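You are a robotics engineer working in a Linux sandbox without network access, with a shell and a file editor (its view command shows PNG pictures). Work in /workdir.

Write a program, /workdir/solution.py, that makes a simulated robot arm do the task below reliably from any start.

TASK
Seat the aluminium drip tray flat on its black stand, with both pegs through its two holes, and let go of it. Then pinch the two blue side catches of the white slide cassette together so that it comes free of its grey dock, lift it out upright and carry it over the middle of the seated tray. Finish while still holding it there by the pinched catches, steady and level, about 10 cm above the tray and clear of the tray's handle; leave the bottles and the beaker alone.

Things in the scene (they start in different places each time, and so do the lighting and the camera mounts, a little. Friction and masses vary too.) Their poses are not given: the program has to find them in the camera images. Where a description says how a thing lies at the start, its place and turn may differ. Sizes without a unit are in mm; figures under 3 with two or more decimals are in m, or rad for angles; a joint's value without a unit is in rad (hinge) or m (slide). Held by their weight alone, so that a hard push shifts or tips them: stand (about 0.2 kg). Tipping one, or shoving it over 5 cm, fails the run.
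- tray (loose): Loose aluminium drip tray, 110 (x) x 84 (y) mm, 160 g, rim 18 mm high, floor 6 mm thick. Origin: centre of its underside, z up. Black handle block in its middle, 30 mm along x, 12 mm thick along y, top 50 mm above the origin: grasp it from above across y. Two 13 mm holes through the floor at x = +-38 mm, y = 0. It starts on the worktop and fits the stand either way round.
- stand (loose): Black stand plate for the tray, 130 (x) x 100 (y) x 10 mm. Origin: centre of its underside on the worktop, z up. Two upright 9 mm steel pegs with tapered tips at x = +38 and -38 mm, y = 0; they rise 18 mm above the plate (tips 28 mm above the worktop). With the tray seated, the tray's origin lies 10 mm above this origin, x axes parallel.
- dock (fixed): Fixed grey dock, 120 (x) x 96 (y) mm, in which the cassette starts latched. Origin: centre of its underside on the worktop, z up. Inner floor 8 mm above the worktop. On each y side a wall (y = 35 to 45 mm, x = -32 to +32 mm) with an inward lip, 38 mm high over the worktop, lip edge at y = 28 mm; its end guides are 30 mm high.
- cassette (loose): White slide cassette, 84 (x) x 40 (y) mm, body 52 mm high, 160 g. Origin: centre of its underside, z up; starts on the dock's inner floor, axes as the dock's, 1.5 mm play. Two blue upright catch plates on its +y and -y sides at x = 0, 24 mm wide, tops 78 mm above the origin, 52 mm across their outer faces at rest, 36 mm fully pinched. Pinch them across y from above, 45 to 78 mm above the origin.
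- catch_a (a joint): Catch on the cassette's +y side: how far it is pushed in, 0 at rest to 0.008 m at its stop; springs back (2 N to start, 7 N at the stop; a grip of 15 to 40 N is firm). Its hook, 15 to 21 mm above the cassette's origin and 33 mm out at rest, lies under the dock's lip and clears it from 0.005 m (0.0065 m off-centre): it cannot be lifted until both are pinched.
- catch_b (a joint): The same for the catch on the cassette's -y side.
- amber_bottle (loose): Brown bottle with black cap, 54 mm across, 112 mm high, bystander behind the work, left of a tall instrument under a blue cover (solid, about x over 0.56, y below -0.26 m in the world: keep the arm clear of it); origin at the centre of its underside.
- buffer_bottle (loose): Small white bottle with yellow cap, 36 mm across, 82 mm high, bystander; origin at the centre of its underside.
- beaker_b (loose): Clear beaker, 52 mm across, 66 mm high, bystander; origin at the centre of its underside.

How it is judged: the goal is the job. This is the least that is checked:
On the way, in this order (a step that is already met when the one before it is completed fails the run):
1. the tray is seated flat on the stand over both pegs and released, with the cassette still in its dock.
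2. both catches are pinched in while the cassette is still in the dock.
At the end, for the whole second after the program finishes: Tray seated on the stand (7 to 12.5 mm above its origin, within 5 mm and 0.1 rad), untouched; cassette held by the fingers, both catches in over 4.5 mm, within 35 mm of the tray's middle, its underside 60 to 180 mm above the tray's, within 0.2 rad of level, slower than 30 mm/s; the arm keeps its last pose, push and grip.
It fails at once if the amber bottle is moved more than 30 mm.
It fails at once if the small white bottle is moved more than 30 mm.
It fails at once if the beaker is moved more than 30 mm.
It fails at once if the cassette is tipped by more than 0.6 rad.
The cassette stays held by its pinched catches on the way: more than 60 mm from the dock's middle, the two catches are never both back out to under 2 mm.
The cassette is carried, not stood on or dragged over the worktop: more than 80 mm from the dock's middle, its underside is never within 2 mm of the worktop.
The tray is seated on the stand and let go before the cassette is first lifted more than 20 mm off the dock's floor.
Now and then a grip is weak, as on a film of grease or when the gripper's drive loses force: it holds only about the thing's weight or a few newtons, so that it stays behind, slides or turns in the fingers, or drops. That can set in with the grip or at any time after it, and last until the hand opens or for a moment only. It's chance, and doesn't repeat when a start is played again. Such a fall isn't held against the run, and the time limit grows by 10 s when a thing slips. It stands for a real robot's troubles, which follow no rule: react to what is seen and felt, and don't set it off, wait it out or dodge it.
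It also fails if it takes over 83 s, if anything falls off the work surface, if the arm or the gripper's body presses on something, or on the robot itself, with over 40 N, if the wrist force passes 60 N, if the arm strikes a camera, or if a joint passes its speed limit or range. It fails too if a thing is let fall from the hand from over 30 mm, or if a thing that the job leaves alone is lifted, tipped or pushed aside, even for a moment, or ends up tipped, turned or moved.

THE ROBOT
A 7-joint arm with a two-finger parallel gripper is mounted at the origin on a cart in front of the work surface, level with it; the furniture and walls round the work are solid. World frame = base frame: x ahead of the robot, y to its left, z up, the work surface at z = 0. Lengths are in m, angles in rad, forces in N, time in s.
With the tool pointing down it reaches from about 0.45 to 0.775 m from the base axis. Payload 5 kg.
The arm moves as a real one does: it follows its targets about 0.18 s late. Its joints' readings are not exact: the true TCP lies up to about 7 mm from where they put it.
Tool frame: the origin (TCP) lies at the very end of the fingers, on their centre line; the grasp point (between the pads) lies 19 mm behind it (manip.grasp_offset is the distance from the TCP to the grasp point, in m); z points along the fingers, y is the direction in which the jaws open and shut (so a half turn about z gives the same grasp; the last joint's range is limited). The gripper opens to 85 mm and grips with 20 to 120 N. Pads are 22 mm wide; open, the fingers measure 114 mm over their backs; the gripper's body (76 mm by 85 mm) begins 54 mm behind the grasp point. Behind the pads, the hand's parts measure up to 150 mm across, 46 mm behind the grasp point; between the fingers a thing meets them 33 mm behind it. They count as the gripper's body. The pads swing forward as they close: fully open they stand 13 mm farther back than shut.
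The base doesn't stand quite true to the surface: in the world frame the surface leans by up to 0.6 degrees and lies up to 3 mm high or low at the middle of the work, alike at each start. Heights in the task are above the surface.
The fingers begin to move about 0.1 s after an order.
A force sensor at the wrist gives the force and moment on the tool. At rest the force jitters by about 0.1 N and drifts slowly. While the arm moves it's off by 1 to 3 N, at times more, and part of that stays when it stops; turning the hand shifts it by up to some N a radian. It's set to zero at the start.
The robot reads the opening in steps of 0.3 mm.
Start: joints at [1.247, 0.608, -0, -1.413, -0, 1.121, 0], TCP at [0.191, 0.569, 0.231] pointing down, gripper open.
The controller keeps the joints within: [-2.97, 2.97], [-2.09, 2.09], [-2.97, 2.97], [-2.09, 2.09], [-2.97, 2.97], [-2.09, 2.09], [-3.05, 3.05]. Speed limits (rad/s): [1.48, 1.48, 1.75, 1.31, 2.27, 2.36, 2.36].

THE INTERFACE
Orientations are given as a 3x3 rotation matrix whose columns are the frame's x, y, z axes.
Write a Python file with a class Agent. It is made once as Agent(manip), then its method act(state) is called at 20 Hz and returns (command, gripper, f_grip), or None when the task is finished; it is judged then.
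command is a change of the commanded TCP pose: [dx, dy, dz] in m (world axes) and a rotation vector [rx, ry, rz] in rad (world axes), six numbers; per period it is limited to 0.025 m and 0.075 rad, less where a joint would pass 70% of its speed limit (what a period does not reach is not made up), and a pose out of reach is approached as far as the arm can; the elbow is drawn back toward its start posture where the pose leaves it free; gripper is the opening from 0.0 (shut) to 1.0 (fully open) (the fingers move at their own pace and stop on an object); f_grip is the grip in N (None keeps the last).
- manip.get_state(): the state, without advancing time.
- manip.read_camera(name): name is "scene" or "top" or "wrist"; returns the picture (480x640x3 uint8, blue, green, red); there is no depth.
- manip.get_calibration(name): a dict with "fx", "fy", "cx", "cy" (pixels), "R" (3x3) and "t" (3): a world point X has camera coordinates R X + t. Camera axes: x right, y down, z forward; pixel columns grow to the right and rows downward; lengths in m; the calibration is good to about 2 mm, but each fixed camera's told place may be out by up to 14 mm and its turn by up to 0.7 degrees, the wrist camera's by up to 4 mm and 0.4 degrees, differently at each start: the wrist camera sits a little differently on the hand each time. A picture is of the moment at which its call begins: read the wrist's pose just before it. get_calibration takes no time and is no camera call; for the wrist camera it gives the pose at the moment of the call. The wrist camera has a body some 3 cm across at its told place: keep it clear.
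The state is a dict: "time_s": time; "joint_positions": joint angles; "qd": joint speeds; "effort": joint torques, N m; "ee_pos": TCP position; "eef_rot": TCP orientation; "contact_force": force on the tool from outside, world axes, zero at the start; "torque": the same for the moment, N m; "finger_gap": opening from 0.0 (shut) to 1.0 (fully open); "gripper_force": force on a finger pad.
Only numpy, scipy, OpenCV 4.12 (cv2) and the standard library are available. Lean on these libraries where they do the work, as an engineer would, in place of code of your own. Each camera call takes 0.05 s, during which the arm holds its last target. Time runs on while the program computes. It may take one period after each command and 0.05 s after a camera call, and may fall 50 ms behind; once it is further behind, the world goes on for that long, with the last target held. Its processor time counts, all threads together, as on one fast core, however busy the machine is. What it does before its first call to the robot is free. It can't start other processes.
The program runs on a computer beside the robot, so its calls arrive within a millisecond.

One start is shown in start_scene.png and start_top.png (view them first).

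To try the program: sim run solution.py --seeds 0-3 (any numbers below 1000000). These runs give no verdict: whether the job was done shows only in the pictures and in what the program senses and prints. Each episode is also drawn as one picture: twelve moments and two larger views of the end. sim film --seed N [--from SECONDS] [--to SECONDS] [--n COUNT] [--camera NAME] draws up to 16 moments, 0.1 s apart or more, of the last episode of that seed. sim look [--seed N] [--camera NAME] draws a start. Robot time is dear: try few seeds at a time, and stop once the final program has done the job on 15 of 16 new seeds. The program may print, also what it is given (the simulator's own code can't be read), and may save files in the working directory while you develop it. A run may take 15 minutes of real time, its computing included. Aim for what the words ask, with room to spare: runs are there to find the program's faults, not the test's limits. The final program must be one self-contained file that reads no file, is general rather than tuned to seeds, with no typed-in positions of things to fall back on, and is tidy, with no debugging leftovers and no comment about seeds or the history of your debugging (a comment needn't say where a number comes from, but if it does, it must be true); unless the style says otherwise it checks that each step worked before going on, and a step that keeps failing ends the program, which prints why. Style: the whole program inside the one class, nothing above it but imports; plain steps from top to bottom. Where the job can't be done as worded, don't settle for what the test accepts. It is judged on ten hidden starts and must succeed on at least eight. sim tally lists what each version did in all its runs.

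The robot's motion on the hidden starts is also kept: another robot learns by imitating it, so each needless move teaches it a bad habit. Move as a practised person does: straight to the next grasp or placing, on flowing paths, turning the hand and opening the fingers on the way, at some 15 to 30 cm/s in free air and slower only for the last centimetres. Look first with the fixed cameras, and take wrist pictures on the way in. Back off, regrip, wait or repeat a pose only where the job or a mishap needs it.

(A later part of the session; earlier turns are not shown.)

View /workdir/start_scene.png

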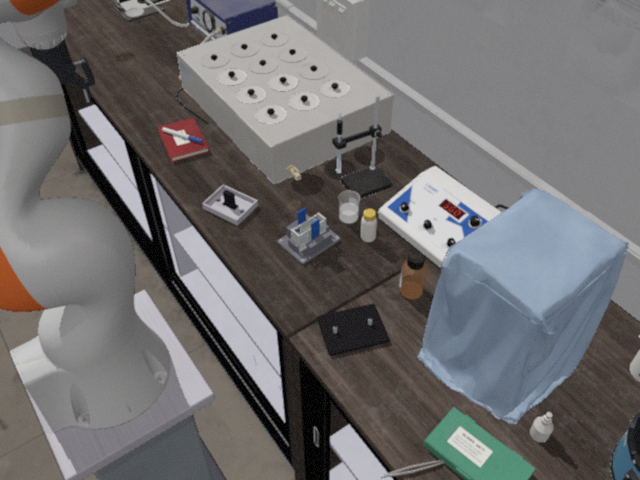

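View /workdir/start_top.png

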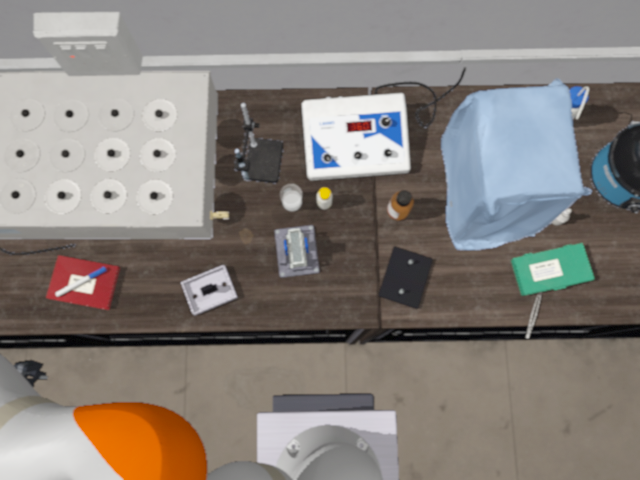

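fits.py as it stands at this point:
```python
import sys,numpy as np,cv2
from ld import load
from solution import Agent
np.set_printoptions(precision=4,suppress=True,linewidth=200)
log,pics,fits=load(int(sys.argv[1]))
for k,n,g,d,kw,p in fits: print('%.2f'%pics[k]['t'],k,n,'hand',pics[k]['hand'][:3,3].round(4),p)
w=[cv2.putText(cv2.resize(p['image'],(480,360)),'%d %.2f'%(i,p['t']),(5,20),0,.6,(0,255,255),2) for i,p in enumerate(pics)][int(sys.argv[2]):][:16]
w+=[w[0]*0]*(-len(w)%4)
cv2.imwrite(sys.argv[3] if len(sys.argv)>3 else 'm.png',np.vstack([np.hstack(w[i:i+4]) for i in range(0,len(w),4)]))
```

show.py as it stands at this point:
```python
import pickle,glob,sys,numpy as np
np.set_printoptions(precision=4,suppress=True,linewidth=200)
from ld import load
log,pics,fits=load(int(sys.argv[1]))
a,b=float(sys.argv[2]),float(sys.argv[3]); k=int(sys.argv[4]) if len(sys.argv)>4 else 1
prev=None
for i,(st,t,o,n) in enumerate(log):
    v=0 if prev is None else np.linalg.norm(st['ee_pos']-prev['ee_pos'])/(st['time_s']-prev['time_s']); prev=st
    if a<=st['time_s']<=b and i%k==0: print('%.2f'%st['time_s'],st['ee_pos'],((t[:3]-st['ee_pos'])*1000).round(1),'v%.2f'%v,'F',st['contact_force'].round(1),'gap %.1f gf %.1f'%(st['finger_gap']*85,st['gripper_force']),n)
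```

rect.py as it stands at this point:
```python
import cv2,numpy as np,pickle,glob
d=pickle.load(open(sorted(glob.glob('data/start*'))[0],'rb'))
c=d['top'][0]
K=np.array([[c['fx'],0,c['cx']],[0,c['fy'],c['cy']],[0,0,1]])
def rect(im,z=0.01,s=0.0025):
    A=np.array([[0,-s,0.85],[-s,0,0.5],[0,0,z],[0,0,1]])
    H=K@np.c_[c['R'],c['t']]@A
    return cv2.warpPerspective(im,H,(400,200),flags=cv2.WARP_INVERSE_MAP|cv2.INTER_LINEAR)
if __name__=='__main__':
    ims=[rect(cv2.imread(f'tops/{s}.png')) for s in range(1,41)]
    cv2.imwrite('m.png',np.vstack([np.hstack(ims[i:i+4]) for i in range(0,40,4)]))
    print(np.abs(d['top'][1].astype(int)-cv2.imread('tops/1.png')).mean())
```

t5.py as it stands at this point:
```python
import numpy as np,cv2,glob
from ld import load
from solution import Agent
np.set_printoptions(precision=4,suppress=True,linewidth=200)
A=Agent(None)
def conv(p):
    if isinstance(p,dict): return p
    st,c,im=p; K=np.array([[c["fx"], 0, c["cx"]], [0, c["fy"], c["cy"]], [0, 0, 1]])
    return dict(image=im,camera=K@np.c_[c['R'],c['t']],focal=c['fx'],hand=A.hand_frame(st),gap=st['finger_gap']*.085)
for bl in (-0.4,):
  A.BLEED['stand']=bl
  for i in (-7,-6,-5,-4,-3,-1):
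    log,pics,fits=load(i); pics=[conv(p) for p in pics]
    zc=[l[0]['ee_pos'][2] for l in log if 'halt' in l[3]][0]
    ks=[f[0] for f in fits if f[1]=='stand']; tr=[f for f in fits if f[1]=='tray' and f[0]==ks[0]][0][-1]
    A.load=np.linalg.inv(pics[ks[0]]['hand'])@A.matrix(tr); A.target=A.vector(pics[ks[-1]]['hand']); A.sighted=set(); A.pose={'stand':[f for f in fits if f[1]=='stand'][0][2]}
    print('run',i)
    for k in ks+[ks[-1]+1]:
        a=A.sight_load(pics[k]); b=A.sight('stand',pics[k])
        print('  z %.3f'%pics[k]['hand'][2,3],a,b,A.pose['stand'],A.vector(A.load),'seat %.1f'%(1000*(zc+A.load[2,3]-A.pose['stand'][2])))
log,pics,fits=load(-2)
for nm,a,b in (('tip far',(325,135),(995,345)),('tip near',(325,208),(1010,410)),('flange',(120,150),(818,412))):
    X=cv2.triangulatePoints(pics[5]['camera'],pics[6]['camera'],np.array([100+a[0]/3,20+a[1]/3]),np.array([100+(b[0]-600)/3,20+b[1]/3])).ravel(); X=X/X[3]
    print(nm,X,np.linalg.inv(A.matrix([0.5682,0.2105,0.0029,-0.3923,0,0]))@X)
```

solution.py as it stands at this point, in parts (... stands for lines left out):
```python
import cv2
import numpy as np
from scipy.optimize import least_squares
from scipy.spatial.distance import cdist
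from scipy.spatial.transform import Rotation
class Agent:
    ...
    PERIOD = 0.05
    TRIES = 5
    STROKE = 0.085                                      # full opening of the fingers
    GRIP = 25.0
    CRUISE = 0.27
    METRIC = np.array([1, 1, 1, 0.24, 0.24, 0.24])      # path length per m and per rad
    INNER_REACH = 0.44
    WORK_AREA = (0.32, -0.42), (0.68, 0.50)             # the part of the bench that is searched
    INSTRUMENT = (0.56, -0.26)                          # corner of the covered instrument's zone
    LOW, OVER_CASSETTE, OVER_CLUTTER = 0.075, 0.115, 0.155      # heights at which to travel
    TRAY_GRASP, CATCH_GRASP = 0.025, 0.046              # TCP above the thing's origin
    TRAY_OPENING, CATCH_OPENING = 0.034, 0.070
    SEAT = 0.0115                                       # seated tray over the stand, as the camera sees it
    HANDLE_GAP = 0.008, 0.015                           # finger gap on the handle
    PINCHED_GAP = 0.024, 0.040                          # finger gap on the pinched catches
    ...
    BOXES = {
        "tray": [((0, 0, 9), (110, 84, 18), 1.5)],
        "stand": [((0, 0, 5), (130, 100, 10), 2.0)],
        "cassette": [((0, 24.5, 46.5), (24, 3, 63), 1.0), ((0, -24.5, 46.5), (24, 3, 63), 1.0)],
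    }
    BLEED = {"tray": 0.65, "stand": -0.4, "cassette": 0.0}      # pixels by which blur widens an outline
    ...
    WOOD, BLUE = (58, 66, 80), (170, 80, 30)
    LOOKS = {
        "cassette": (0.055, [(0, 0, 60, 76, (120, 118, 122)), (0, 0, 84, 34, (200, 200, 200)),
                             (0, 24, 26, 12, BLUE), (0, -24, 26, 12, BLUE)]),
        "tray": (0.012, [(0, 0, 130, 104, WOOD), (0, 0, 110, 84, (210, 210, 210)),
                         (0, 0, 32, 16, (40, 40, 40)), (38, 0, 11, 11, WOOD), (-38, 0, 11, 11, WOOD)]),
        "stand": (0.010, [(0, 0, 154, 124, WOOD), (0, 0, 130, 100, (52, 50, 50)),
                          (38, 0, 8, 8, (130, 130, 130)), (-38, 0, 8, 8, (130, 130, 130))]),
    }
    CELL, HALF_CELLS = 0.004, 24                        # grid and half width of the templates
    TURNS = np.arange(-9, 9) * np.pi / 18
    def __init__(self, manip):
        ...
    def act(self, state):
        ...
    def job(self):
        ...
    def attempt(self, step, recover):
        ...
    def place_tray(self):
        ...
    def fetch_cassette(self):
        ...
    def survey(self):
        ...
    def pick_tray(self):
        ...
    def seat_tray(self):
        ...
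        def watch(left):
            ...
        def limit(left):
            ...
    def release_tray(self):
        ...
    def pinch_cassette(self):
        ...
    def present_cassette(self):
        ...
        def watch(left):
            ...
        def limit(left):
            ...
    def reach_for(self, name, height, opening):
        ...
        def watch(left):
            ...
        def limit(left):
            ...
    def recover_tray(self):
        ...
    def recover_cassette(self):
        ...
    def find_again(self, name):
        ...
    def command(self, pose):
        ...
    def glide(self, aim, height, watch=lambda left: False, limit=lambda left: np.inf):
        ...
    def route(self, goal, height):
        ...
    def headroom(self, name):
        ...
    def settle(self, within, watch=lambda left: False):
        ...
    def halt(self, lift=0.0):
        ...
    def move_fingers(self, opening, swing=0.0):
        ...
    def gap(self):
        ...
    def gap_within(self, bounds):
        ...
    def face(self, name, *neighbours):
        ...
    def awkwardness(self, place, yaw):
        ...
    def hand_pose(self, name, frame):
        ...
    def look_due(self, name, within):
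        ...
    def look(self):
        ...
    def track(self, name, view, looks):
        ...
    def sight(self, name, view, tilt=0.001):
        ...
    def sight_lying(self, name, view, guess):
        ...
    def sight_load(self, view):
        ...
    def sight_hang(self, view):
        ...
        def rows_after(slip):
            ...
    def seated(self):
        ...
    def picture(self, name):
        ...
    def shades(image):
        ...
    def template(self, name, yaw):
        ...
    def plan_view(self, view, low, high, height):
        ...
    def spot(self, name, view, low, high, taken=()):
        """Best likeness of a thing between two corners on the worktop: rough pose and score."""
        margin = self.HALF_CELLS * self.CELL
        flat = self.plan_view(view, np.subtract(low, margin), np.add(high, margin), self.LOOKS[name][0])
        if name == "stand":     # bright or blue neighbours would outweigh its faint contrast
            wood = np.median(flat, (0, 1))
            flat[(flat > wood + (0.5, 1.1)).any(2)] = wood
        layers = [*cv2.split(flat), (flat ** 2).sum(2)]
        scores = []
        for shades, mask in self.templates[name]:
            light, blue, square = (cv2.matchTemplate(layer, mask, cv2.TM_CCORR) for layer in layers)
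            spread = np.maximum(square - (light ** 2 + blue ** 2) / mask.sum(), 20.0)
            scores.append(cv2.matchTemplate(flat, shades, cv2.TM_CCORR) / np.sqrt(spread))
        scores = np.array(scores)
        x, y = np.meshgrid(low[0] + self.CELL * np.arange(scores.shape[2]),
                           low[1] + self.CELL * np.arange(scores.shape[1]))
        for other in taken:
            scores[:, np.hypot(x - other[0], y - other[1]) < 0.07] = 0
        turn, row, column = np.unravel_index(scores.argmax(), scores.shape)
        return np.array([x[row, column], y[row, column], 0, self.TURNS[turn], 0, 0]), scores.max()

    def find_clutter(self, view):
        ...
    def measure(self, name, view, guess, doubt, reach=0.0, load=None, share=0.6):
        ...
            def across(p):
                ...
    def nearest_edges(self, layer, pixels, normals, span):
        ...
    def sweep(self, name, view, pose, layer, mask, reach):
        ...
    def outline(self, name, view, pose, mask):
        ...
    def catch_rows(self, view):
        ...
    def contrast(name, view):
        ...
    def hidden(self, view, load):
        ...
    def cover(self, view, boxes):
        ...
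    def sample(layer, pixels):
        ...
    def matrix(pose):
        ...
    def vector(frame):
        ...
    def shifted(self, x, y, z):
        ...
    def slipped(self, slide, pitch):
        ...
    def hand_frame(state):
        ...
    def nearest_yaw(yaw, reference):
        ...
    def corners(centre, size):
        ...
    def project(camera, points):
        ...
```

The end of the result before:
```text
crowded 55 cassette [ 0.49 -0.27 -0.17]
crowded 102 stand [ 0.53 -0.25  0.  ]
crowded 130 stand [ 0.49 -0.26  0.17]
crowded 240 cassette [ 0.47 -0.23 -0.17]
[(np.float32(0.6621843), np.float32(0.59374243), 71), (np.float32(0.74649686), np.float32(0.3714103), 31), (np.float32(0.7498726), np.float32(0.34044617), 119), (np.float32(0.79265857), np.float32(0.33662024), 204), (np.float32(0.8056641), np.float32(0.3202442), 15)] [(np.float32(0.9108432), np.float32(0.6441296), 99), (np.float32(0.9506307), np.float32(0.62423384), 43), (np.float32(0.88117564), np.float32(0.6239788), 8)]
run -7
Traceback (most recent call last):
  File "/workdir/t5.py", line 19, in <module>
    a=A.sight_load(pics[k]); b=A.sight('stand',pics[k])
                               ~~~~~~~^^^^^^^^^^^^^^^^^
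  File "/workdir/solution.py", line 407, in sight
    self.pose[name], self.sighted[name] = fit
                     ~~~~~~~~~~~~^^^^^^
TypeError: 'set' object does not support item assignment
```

```bash
cd /workdir; sed -i 's/A.sighted=set()/A.sighted={}/' t5.py; sed -i "s/A.pose\['stand'\],A.vector(A.load)/A.pose['stand'],'sd %.1f'%(1000*A.sighted.get('stand',0)),A.vector(A.load)/" t5.py; python3 t5.py | head -38 | grep -v 'z 0.18'; python3 - <<'E'
import cv2,numpy as np
from solution import Agent
from rect import c,d
class M:
    get_state=lambda s:d['state']; get_calibration=lambda s,n:c; read_camera=lambda s,n:s.im
m=M(); A=Agent(m)
for s in (71,99,43,8):
    m.im=cv2.imread(f'tops/{s}.png'); A.pose={}; v=A.picture('top')
    for k in A.LOOKS: A.pose[k],x=A.spot(k,v,*A.WORK_AREA,A.pose.values())
    print(A.pose[k],x,A.spot(k,v,*A.WORK_AREA,A.pose.values()))
E
```

```text
run -7
  z 0.099 True True [ 0.5531  0.1698  0.0002 -0.4517 -0.     -0.    ] sd 7.9 [ 0.0002 -0.0006 -0.0262 -0.0018 -0.0075  0.0001] seat 11.8
  z 0.099 True True [ 0.551   0.1686  0.0003 -0.4507 -0.0001 -0.    ] sd 1.4 [ 0.0001 -0.0006 -0.0263 -0.0018 -0.0062  0.0002] seat 11.5
  z 0.080 True True [ 0.5501  0.1676  0.0005 -0.4526 -0.0001 -0.    ] sd 0.8 [ 0.0002 -0.0006 -0.0261 -0.0018 -0.004   0.0002] seat 11.5
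  z 0.038 True True [ 0.5501  0.1668  0.0009 -0.4528 -0.0001 -0.    ] sd 0.4 [ 0.0003 -0.0007 -0.0258 -0.0022 -0.0027  0.0002] seat 11.5
run -6
  z 0.163 True True [ 0.5367 -0.2155  0.0052 -0.0932 -0.0001  0.0002] sd 1.0 [ 0.0006  0.0029 -0.026   0.0007  0.0029  0.0001] seat 11.0
  z 0.093 True True [ 0.5368 -0.2165  0.0054 -0.0928 -0.0001  0.0002] sd 0.7 [ 0.0005  0.0029 -0.026   0.0003  0.0046  0.0001] seat 10.9
  z 0.042 True True [ 0.5365 -0.2171  0.005  -0.095  -0.0002  0.0002] sd 0.4 [ 0.0005  0.0027 -0.0258 -0.0006  0.0041  0.0001] seat 11.4
run -5
  z 0.174 True True [ 0.4616 -0.2989  0.0065 -0.3467  0.      0.0003] sd 1.0 [-0.0002  0.0001 -0.0265 -0.002   0.0052  0.0005] seat 11.2
  z 0.106 True True [ 0.4615 -0.3     0.0071 -0.3462  0.      0.0003] sd 0.8 [-0.0002  0.0001 -0.0263 -0.0012  0.0076  0.0005] seat 10.9
  z 0.044 True True [ 0.4609 -0.3009  0.0071 -0.347  -0.      0.0003] sd 0.4 [-0.0001 -0.0001 -0.0261 -0.0007  0.0042  0.0005] seat 11.1
run -4
  z 0.142 True True [ 0.4329  0.3156  0.0021 -0.1741 -0.     -0.    ] sd 1.1 [ 0.0005 -0.0011 -0.0263  0.001  -0.007   0.    ] seat 11.9
  z 0.084 True True [ 0.4334  0.3151  0.0023 -0.1753 -0.     -0.    ] sd 0.7 [ 0.0005 -0.0011 -0.0262  0.0015 -0.0021  0.    ] seat 11.9
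  z 0.040 True True [ 0.4337  0.3147  0.0024 -0.1748 -0.     -0.    ] sd 0.5 [ 0.0004 -0.0012 -0.0259  0.0015  0.0016  0.0001] seat 12.1
run -3
  z 0.177 True True [ 0.508   0.1803  0.0018 -0.5061 -0.0002  0.0004] sd 0.4 [ 0.0001 -0.0021 -0.0266 -0.0012  0.0015 -0.0001] seat 12.0
  z 0.171 True True [ 0.5087  0.181   0.0032 -0.5036 -0.0002  0.0004] sd 0.9 [ 0.0001 -0.0021 -0.0266 -0.0009 -0.0028 -0.0001] seat 10.7
  z 0.112 True True [ 0.5089  0.1809  0.0031 -0.5034 -0.0002  0.0004] sd 0.8 [ 0.0001 -0.0021 -0.0265 -0.0012 -0.002  -0.0001] seat 10.8
  z 0.040 True True [ 0.509   0.1804  0.0034 -0.5043 -0.0002  0.0004] sd 0.5 [ 0.0003 -0.0021 -0.0263 -0.0023 -0.0058 -0.0001] seat 10.8
run -1
  z 0.179 True False [ 0.4893 -0.244  -0.0006  0.485   0.     -0.    ] sd 7.9 [-0.0004 -0.0001 -0.0257 -0.0003  0.0101 -0.    ] seat 17.8
  z 0.132 True True [ 0.49   -0.2408  0.0052  0.4837  0.     -0.    ] sd 1.0 [-0.0003 -0.0001 -0.0258  0.0001  0.0065 -0.    ] seat 12.0
  z 0.056 True True [ 0.49   -0.2415  0.006   0.482  -0.     -0.    ] sd 0.6 [-0.0004 -0.0002 -0.0256 -0.0006  0.0088 -0.0001] seat 11.4
  z 0.092 True True [ 0.49   -0.2413  0.006   0.4837 -0.     -0.    ] sd 0.7 [-0.0004 -0.0002 -0.0257 -0.0006  0.0064 -0.0001] seat 11.3
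  z 0.079 True True [ 0.4899 -0.2414  0.0061  0.4828 -0.     -0.    ] sd 0.7 [-0.0004 -0.0002 -0.0257 -0.0006  0.0063 -0.0002] seat 11.2
  z 0.043 True True [ 0.49   -0.2418  0.0059  0.4831 -0.     -0.    ] sd 0.5 [-0.0005 -0.0003 -0.0254 -0.0004  0.0109 -0.0002] seat 11.7
tip far [0.6231 0.2275 0.0574 1.    ] [0.0442 0.0367 0.0545 1.    ]
[ 0.436      -0.284       0.         -0.34906585  0.          0.        ] 0.6621843 (array([ 0.568     , -0.348     ,  0.        , -0.17453293,  0.        ,
        0.        ]), np.float32(0.59374243))
[ 0.42  -0.148  0.     0.     0.     0.   ] 0.9108432 (array([ 0.584, -0.324,  0.   ,  0.   ,  0.   ,  0.   ]), np.float32(0.6441296))
[ 0.412       0.292       0.         -0.17453293  0.          0.        ] 0.9506307 (array([ 0.608, -0.344,  0.   ,  0.   ,  0.   ,  0.   ]), np.float32(0.62423384))
[ 0.412 -0.176  0.     0.     0.     0.   ] 0.88117564 (array([ 0.604, -0.332,  0.   ,  0.   ,  0.   ,  0.   ]), np.float32(0.6239788))
```

```bash
cd /workdir; python3 - <<'E'
s=open('solution.py').read()
a='''        for other in taken:
'''
s=s.replace(a,'''        scores[:, (x > self.INSTRUMENT[0] - 0.02) & (y < self.INSTRUMENT[1] - 0.02)] = 0
'''+a)
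open('solution.py','w').write(s)
E
python3 t8.py | tail -1; python3 mkdev.py; for s in 20 71 55 102 130; do sim run dev.py --seeds $s; done
```

```text
[(np.float32(0.6621843), np.float32(0.38692236), 71), (np.float32(0.74649686), np.float32(0.3714103), 31), (np.float32(0.7498726), np.float32(0.34044617), 119), (np.float32(0.79265857), np.float32(0.33662024), 204), (np.float32(0.8056641), np.float32(0.3202442), 15)] [(np.float32(0.941771), np.float32(0.60623723), 197), (np.float32(0.96432847), np.float32(0.60271275), 209), (np.float32(0.87938994), np.float32(0.602206), 68)]
seed 20: ran (16.77 s, 0.22 s of it while the program computed)
  peaks (forces smoothed over 0.04 s; joint_speed as a share of its limit): {'wrist_N': 8.08, 'joint_speed': 0.4}
  printed:
    seat [-0.     -0.      0.0118  0.001   0.0048 -0.0042] 0.0010439169015025666
    hang True [-0.0009  0.     -0.0516  0.      0.0144  0.    ] gap 31.7 over tray [-0.001   0.0008  0.0995]
    Done: the tray is seated and the cassette is held over it.
seed 20 drawn, picture: /workdir/pics/film_14_20.png
1 run
seed 71: ran (18.97 s, 0.23 s of it while the program computed)
  peaks (forces smoothed over 0.04 s; joint_speed as a share of its limit): {'wrist_N': 4.06, 'joint_speed': 0.43}
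  printed:
    seat [ 0.     -0.0001  0.0123  0.0018 -0.0066 -0.0179] 0.0008068422764658821
    hang True [-0.0009  0.0001 -0.0516  0.      0.0144  0.    ] gap 31.7 over tray [-0.001   0.0004  0.1003]
    Done: the tray is seated and the cassette is held over it.
seed 71 drawn, picture: /workdir/pics/film_15_71.png
1 run
seed 55: ran (17.96 s, 0.26 s of it while the program computed)
  peaks (forces smoothed over 0.04 s; joint_speed as a share of its limit): {'wrist_N': 12.59, 'joint_speed': 0.46}
  printed:
    seat [ 0.0001 -0.0001  0.0122  0.0008  0.0027 -0.0027] 0.0006654111268494345
    hang True [ 0.0004  0.001  -0.0517  0.     -0.0066  0.    ] gap 31.7 over tray [ 0.0003 -0.0003  0.1004]
    Done: the tray is seated and the cassette is held over it.
seed 55 drawn, picture: /workdir/pics/film_16_55.png
1 run
seed 102: stopped at 6.61 s: the arm or the gripper's body pressed on something with over 40 N (gripper body on fine_scale_c0) (6.61 s, 0.19 s of it while the program computed)
  peaks (forces smoothed over 0.04 s; joint_speed as a share of its limit): {'wrist_N': 40.58, 'joint_speed': 0.35}
seed 102 drawn, picture: /workdir/pics/film_17_102.png
1 run
seed 130: ran (30.38 s, 0.23 s of it while the program computed)
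  peaks (forces smoothed over 0.04 s; joint_speed as a share of its limit): {'wrist_N': 46.57, 'joint_speed': 0.45}
  printed:
    seat [-0.0013  0.0002  0.0115  0.0144 -0.0368  0.1055] 0.0007761472538158141
    At 9.0 s the tray does not lie flat on the stand; trying again.
    seat [-0.0051 -0.0044 -0.0038 -0.0027  0.0162  0.0121] 0.0007761472538158141
    seat [-0.0022  0.0011  0.0114 -0.     -0.0045  0.0721] 0.0006361243512812094
    At 13.6 s the tray does not lie flat on the stand; trying again.
    seat [-0.0021 -0.0027  0.0062 -0.0053  0.0086  0.3859] 0.0006361243512812094
    At 16.2 s the fingers missed the tray's handle; trying again.
    seat [ 0.0004 -0.0082  0.0109  0.0011  0.0001  0.    ] 0.0006361243512812094
    seat [-0.      0.0001  0.0118  0.0007 -0.0021 -0.0281] 0.000865907361621579
    hang True [ 0.     -0.0034 -0.0512  0.      0.      0.    ] gap 31.7 over tray [-0.0001  0.0002  0.1007]
    Done: the tray is seated and the cassette is held over it.
seed 130 drawn, picture: /workdir/pics/film_18_130.png
1 run
```

View /workdir/pics/film_17_102.png

```bash
cd /workdir; python3 fits.py -2 1 m2.png; python3 show.py -2 5.5 7 2; python3 fits.py -1 4 | head -30; python3 show.py -1 7.5 9.1 2; python3 show.py -3 0 30 8 | cut -c1-60;  python3 fits.py -3 1 m3.png | tail -4
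```

View /workdir/m.png

View /workdir/m2.png

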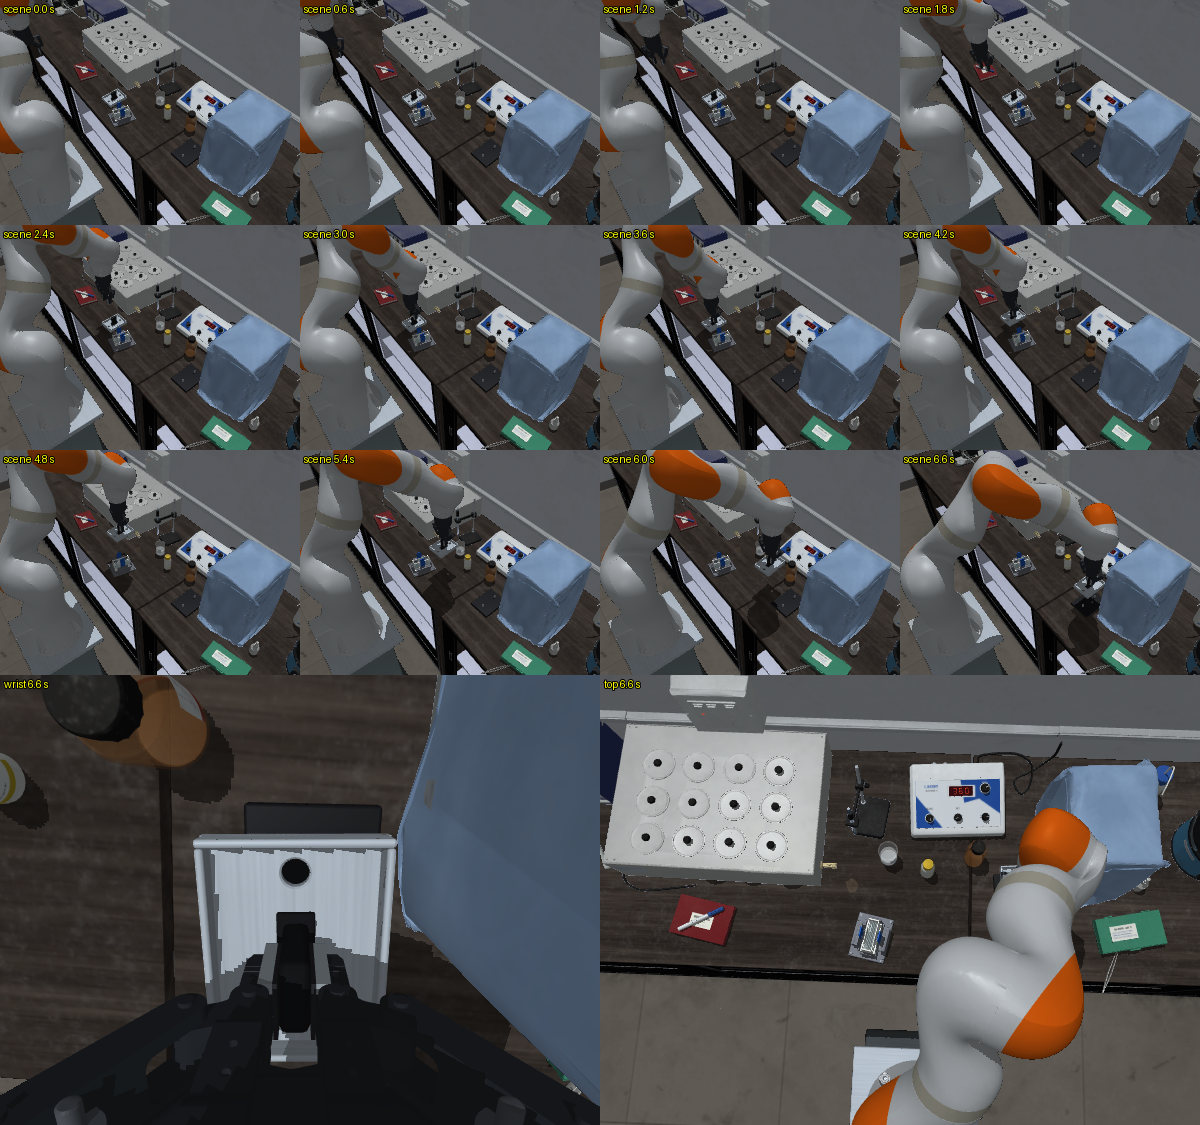

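```text
2.04 1 tray hand [0.4187 0.3419 0.1721] [ 0.4745  0.2748 -0.0011  0.0626  0.     -0.    ]
2.44 2 tray hand [0.4633 0.29   0.1447] [ 0.4751  0.2743 -0.0016  0.0627  0.     -0.    ]
2.84 3 tray hand [0.4751 0.2748 0.0702] [ 0.4759  0.2739 -0.0019  0.0623  0.0001  0.    ]
3.69 4 tray hand [0.4758 0.2739 0.0238] [ 0.476   0.2745 -0.0017  0.0647  0.0003 -0.    ]
6.04 5 tray hand [ 0.5479 -0.1211  0.18  ] [ 0.548  -0.1205  0.1545  0.1494 -0.0004 -0.    ]
6.04 5 stand hand [ 0.5479 -0.1211  0.18  ] [ 0.557  -0.2442 -0.0015  0.0599 -0.0001 -0.0001]
6.39 6 tray hand [ 0.5583 -0.2037  0.1717] [ 0.5584 -0.203   0.1462  0.1244  0.0004 -0.0003]
6.39 6 stand hand [ 0.5583 -0.2037  0.1717] [ 0.5575 -0.2434  0.0003  0.0614 -0.0001 -0.0001]
5.54 [0.5239 0.0115 0.18  ] [  9.8 -58.6   0. ] v0.27 F [-0.5  1.5 -1.2] gap 11.5 gf 27.5 place_tray/seat_tray/glide
5.64 [ 0.5287 -0.015   0.18  ] [  9.8 -58.7   0. ] v0.27 F [-0.5 -0.8 -0.8] gap 11.5 gf 27.5 place_tray/seat_tray/glide
5.74 [ 0.5335 -0.0415  0.18  ] [  9.8 -58.7   0. ] v0.27 F [-0.1  1.1 -0.8] gap 11.5 gf 27.5 place_tray/seat_tray/glide
5.84 [ 0.5383 -0.068   0.18  ] [  9.8 -58.7   0. ] v0.27 F [-0.4  1.  -1.2] gap 11.5 gf 27.5 place_tray/seat_tray/glide
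5.94 [ 0.5431 -0.0946  0.18  ] [  9.8 -58.7   0. ] v0.27 F [ 0.2 -0.6 -1.2] gap 11.5 gf 27.5 place_tray/seat_tray/glide
6.04 [ 0.5479 -0.1211  0.18  ] [  8.3 -59.8  -1.2] v0.27 F [ 0.5  0.4 -1.9] gap 11.5 gf 27.5 place_tray/seat_tray/glide
6.19 [ 0.5537 -0.1559  0.1797] [  4.3 -53.1  -6.6] v0.20 F [-0.3  0.8 -0.7] gap 11.5 gf 27.5 place_tray/seat_tray/glide
6.29 [ 0.5562 -0.1784  0.1779] [  3.  -55.  -19.2] v0.24 F [-0.8  1.1 -1.1] gap 11.5 gf 27.5 place_tray/seat_tray/glide
6.39 [ 0.5583 -0.2037  0.1717] [ -0.  -39.9 -37.4] v0.27 F [-0.5  0.6 -0.6] gap 11.5 gf 27.5 place_tray/seat_tray/glide
6.54 [ 0.5589 -0.2317  0.1528] [ -1.4 -12.2 -44.6] v0.19 F [ 0.  -2.5 -0.2] gap 11.5 gf 27.5 place_tray/seat_tray/glide
2.68 1 tray hand [0.4068 0.1923 0.156 ] [ 0.454   0.1059  0.0019 -0.5867 -0.0001  0.    ]
3.08 2 tray hand [0.4433 0.1269 0.1336] [ 0.4538  0.1062  0.0019 -0.5862 -0.0001 -0.    ]
3.48 3 tray hand [0.4539 0.1066 0.0665] [ 0.4539  0.1059  0.0019 -0.5863 -0.0001 -0.    ]
4.28 4 tray hand [0.4539 0.1059 0.0276] [ 0.4525  0.1028  0.002  -0.5797 -0.0051  0.    ]
6.18 5 tray hand [ 0.4419 -0.161   0.18  ] [ 0.4418 -0.1643  0.154  -0.1757 -0.015  -0.0001]
6.18 5 stand hand [ 0.4419 -0.161   0.18  ] [ 0.4412 -0.2909  0.0013  0.0038 -0.0002 -0.0001]
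6.58 6 tray hand [ 0.4423 -0.2568  0.1708] [ 0.4424 -0.2602  0.1447 -0.0397 -0.0041 -0.0013]
6.58 6 stand hand [ 0.4423 -0.2568  0.1708] [ 0.4419 -0.2903  0.0035  0.0054 -0.0002 -0.0001]
6.98 7 tray hand [ 0.4419 -0.2867  0.1008] [ 0.442  -0.29    0.075   0.0046  0.0105 -0.0003]
6.98 7 stand hand [ 0.4419 -0.2867  0.1008] [ 0.4417 -0.291   0.0041  0.0054 -0.0002 -0.0001]
8.63 8 tray hand [ 0.4413 -0.2877  0.0415] [ 0.4418 -0.2911  0.0162  0.0046  0.002  -0.0002]
9.03 9 tray hand [ 0.4412 -0.2877  0.0423] [ 0.4404 -0.2908  0.0156  0.0198 -0.0369  0.1054]
9.33 10 tray hand [ 0.4412 -0.2877  0.0423] None
9.33 10 tray hand [ 0.4412 -0.2877  0.0423] [ 0.4366 -0.2954  0.0003  0.0026  0.016   0.012 ]
10.18 11 tray hand [ 0.4371 -0.2925  0.0262] None
10.18 11 tray hand [ 0.4371 -0.2925  0.0262] [ 0.4414 -0.296   0.0161  0.0077 -0.0053  0.0122]
10.53 12 tray hand [ 0.4368 -0.2923  0.0394] [ 0.4413 -0.2957  0.0292  0.0078 -0.0038  0.0128]
10.53 12 stand hand [ 0.4368 -0.2923  0.0394] [ 0.4412 -0.294   0.0044  0.0071 -0.0002 -0.0001]
10.93 13 tray hand [ 0.4369 -0.2952  0.118 ] [ 0.4413 -0.2985  0.1077  0.0087 -0.0091  0.0127]
10.93 13 stand hand [ 0.4369 -0.2952  0.118 ] [ 0.4415 -0.2935  0.0041  0.0086 -0.0002 -0.0001]
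11.28 14 tray hand [ 0.4375 -0.2916  0.1534] [ 0.4419 -0.2951  0.1429  0.0084 -0.0099  0.0022]
11.28 14 stand hand [ 0.4375 -0.2916  0.1534] [ 0.4416 -0.2931  0.0039  0.0083 -0.0002 -0.0001]
11.68 15 tray hand [ 0.4375 -0.2898  0.0779] [ 0.4418 -0.2933  0.0676  0.0089  0.0069  0.    ]
11.68 15 stand hand [ 0.4375 -0.2898  0.0779] [ 0.4413 -0.2938  0.0042  0.0084 -0.0002 -0.0001]
13.23 16 tray hand [ 0.4369 -0.2903  0.026 ] [ 0.4413 -0.2938  0.0161  0.0086 -0.0018 -0.0001]
13.63 17 tray hand [ 0.4368 -0.2902  0.0268] [ 0.4391 -0.2926  0.0156  0.0084 -0.0047  0.072 ]
13.93 18 tray hand [ 0.4368 -0.2902  0.0268] [ 0.4363 -0.2977  0.0003  0.0032  0.0001 -0.    ]
13.93 18 tray hand [ 0.4368 -0.2902  0.0268] [ 0.4392 -0.2965  0.0104  0.0031  0.0085  0.3858]
14.28 19 tray hand [ 0.4367 -0.2902  0.0399] [ 0.4392 -0.2962  0.0094  0.0027  0.0085  0.3858]
14.68 20 tray hand [ 0.4374 -0.2905  0.1165] [ 0.4397 -0.2933  0.0076  0.0032  0.0085  0.3858]
7.53 [ 0.4412 -0.2877  0.0516] [ 0.1 -0.  -5.7] v0.04 F [ 0.1  0.2 -1.7] gap 11.5 gf 26.8 place_tray/seat_tray/glide
7.63 [ 0.4412 -0.2877  0.0486] [ 0.1 -0.  -3.7] v0.03 F [-0.4  0.3 -1.3] gap 11.5 gf 26.8 place_tray/seat_tray/glide
7.73 [ 0.4412 -0.2877  0.0466] [ 0.1 -0.  -2.4] v0.02 F [-0.2 -0.2 -1.3] gap 11.5 gf 26.8 place_tray/seat_tray/glide
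7.83 [ 0.4412 -0.2877  0.0453] [ 0.1 -0.  -1.5] v0.01 F [-0.4 -0.1 -1.4] gap 11.5 gf 26.8 place_tray/seat_tray/glide
7.93 [ 0.4412 -0.2877  0.0444] [ 0.  -0.  -1.1] v0.01 F [-0.4 -0.  -1.3] gap 11.5 gf 26.8 place_tray/seat_tray/glide
8.03 [ 0.4412 -0.2877  0.0439] [ 0.  -0.  -0.9] v0.01 F [-0.3  0.  -1. ] gap 11.5 gf 26.8 place_tray/seat_tray/glide
8.13 [ 0.4412 -0.2877  0.0434] [ 0.  -0.  -0.9] v0.00 F [-0.3 -0.1 -1.3] gap 11.5 gf 26.8 place_tray/seat_tray/glide
8.23 [ 0.4412 -0.2877  0.043 ] [ 0.  -0.  -0.9] v0.00 F [-0.5 -0.1 -1.1] gap 11.5 gf 26.8 place_tray/seat_tray/glide
8.33 [ 0.4412 -0.2877  0.0426] [ 0.  -0.  -0.8] v0.00 F [-0.3  0.1 -1. ] gap 11.5 gf 26.8 place_tray/seat_tray/glide
8.43 [ 0.4412 -0.2877  0.0422] [ 0.  -0.  -0.8] v0.00 F [-0.3  0.1 -1.2] gap 11.5 gf 26.8 place_tray/seat_tray/glide
8.53 [ 0.4412 -0.2877  0.0418] [ 0.  -0.  -0.9] v0.00 F [-0.8  0.4  1.2] gap 11.5 gf 27.1 place_tray/seat_tray/glide
8.63 [ 0.4413 -0.2877  0.0415] [-0.   0.   0.8] v0.00 F [-1.6  1.2  5.5] gap 11.5 gf 27.8 place_tray/release_tray/move_fingers
8.78 [ 0.4413 -0.2878  0.0419] [-0.   0.   0.4] v0.00 F [-0.3  0.  -0.8] gap 11.5 gf 26.8 place_tray/release_tray/move_fingers
8.88 [ 0.4412 -0.2877  0.0422] [-0.   0.   0.2] v0.00 F [-0.2  0.1  0.1] gap 24.6 gf 0.0 place_tray/release_tray/move_fingers
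8.98 [ 0.4412 -0.2877  0.0423] [-0.  -0.   0.1] v0.00 F [-0.3  0.   0.1] gap 34.1 gf 0.0 place_tray/release_tray/move_fingers
0.00 [0.1909 0.5688 0.2313] [ 0.9 -1.7 -0.3] v0.00 F [0. 0. 
0.71 [0.2039 0.543  0.2269] [ 22.4 -46.   -7.8] v0.18 F [-0.
1.11 [0.2481 0.455  0.212 ] [ 24.6 -51.9  -8.8] v0.26 F [ 0.
1.51 [0.2945 0.3611 0.196 ] [ 24.5 -51.9  -8.8] v0.26 F [-0.
1.91 [0.3474 0.2716 0.1799] [ 31.5 -48.1  -8.7] v0.26 F [-0.
2.31 [0.4007 0.1817 0.1643] [ 20.3 -54.   -8.6] v0.27 F [ 0.
2.76 [0.4372 0.079  0.1455] [ 28.8 -38.7 -23.4] v0.21 F [0.3
3.21 [0.4724 0.0359 0.0799] [  1.2  -1.  -29.4] v0.16 F [ 1.
3.61 [0.4736 0.0349 0.0387] [ 0.  -0.  -7.5] v0.06 F [-0.1  
4.01 [0.4736 0.0349 0.0319] [0.  0.  2.3] v0.00 F [-0.   0.1
4.46 [0.4735 0.036  0.0615] [-3.7 22.4 34.3] v0.18 F [ 1.6 -
4.86 [0.4646 0.0927 0.0987] [-7.2 41.4  1.3] v0.19 F [-0.9 -
5.26 [0.4523 0.1682 0.0999] [-7.2 41.8  0.1] v0.19 F [-0.4 -
5.71 [0.4385 0.2523 0.0999] [-1.3 35.2  0.6] v0.18 F [-0.8  
6.16 [0.4397 0.328  0.0993] [ -2.5  31.1 -12.8] v0.15 F [ 0.
6.61 [0.4364 0.3634 0.0653] [ -0.3   0.6 -14.6] v0.08 F [ 0.
7.01 [0.4361 0.3639 0.0459] [ 0.   0.1 -3.2] v0.02 F [-0.1 -
7.41 [0.4361 0.364  0.0418] [ 0.   0.  -0.9] v0.00 F [-0.2 -
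7.81 [0.4361 0.364  0.0401] [ 0.   0.  -0.8] v0.00 F [-0.6 -
8.26 [0.4362 0.364  0.0407] [-0.  -0.   0.1] v0.00 F [-0.2 -
8.71 [0.4361 0.364  0.0612] [ 0.1  0.  48.5] v0.15 F [-0.2  
9.11 [0.4368 0.3352 0.1425] [ -0.7 -52.6  12.5] v0.24 F [0.3
9.51 [0.4369 0.2357 0.1549] [ -0.9 -56.8   0.1] v0.26 F [-0.
9.91 [0.4369 0.132  0.155 ] [ -0.9 -56.8  -0. ] v0.26 F [-0.
10.31 [0.4396 0.0285 0.155 ] [ -0.7 -57.   -0. ] v0.26 F [-0
10.71 [ 0.4371 -0.075   0.155 ] [ -1.4 -57.1  -0. ] v0.26 F 
11.11 [ 0.4366 -0.1786  0.155 ] [ -0.9 -56.1  -0.8] v0.26 F 
11.56 [ 0.4448 -0.2732  0.1401] [ 10.  -18.3 -38.5] v0.22 F 
12.01 [ 0.4562 -0.2904  0.0802] [  0.4   0.1 -16.3] v0.10 F 
12.41 [ 0.4566 -0.2902  0.0603] [ 0.1 -0.   5.1] v0.01 F [-0
12.86 [ 0.4566 -0.2902  0.0654] [ 0.1 -0.   7.7] v0.01 F [-0
13.26 [ 0.4567 -0.2902  0.0902] [ 0.  -0.1 32. ] v0.11 F [-0
13.66 [ 0.4571 -0.2876  0.1675] [-1.6 33.4 40.6] v0.25 F [ 0
14.06 [ 0.4547 -0.2053  0.2116] [-2.8 58.7  1.4] v0.26 F [-0
14.46 [ 0.4512 -0.0978  0.213 ] [-2.8 59.1  0. ] v0.27 F [-0
14.86 [0.4476 0.0099 0.213 ] [-2.8 59.3  0. ] v0.27 F [ 0.1 
15.26 [0.444  0.1177 0.213 ] [-2.9 59.5  0. ] v0.27 F [-0.9 
15.66 [0.4404 0.2255 0.213 ] [-2.9 59.6 -0. ] v0.27 F [-0.5 
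16.06 [0.4369 0.3307 0.2081] [ -1.9  33.  -21.8] v0.24 F [-0
16.46 [0.4349 0.3629 0.1699] [ 0.1  0.7 -4.9] v0.06 F [-1.  
7.91 7 tray hand [0.4362 0.364  0.04  ] [ 0.4354  0.3647  0.0139  0.4444  0.0059 -0.    ]
8.31 8 tray hand [0.4361 0.364  0.0407] [ 0.4352  0.3646  0.0139  0.4444  0.0028 -0.0027]
11.21 9 cassette hand [ 0.4366 -0.2043  0.1549] [ 0.4564 -0.2903  0.0126 -0.2769  0.0002 -0.    ]
11.61 10 cassette hand [ 0.4474 -0.2801  0.1323] [ 0.457  -0.2892  0.0134 -0.2748  0.0003 -0.    ]
```

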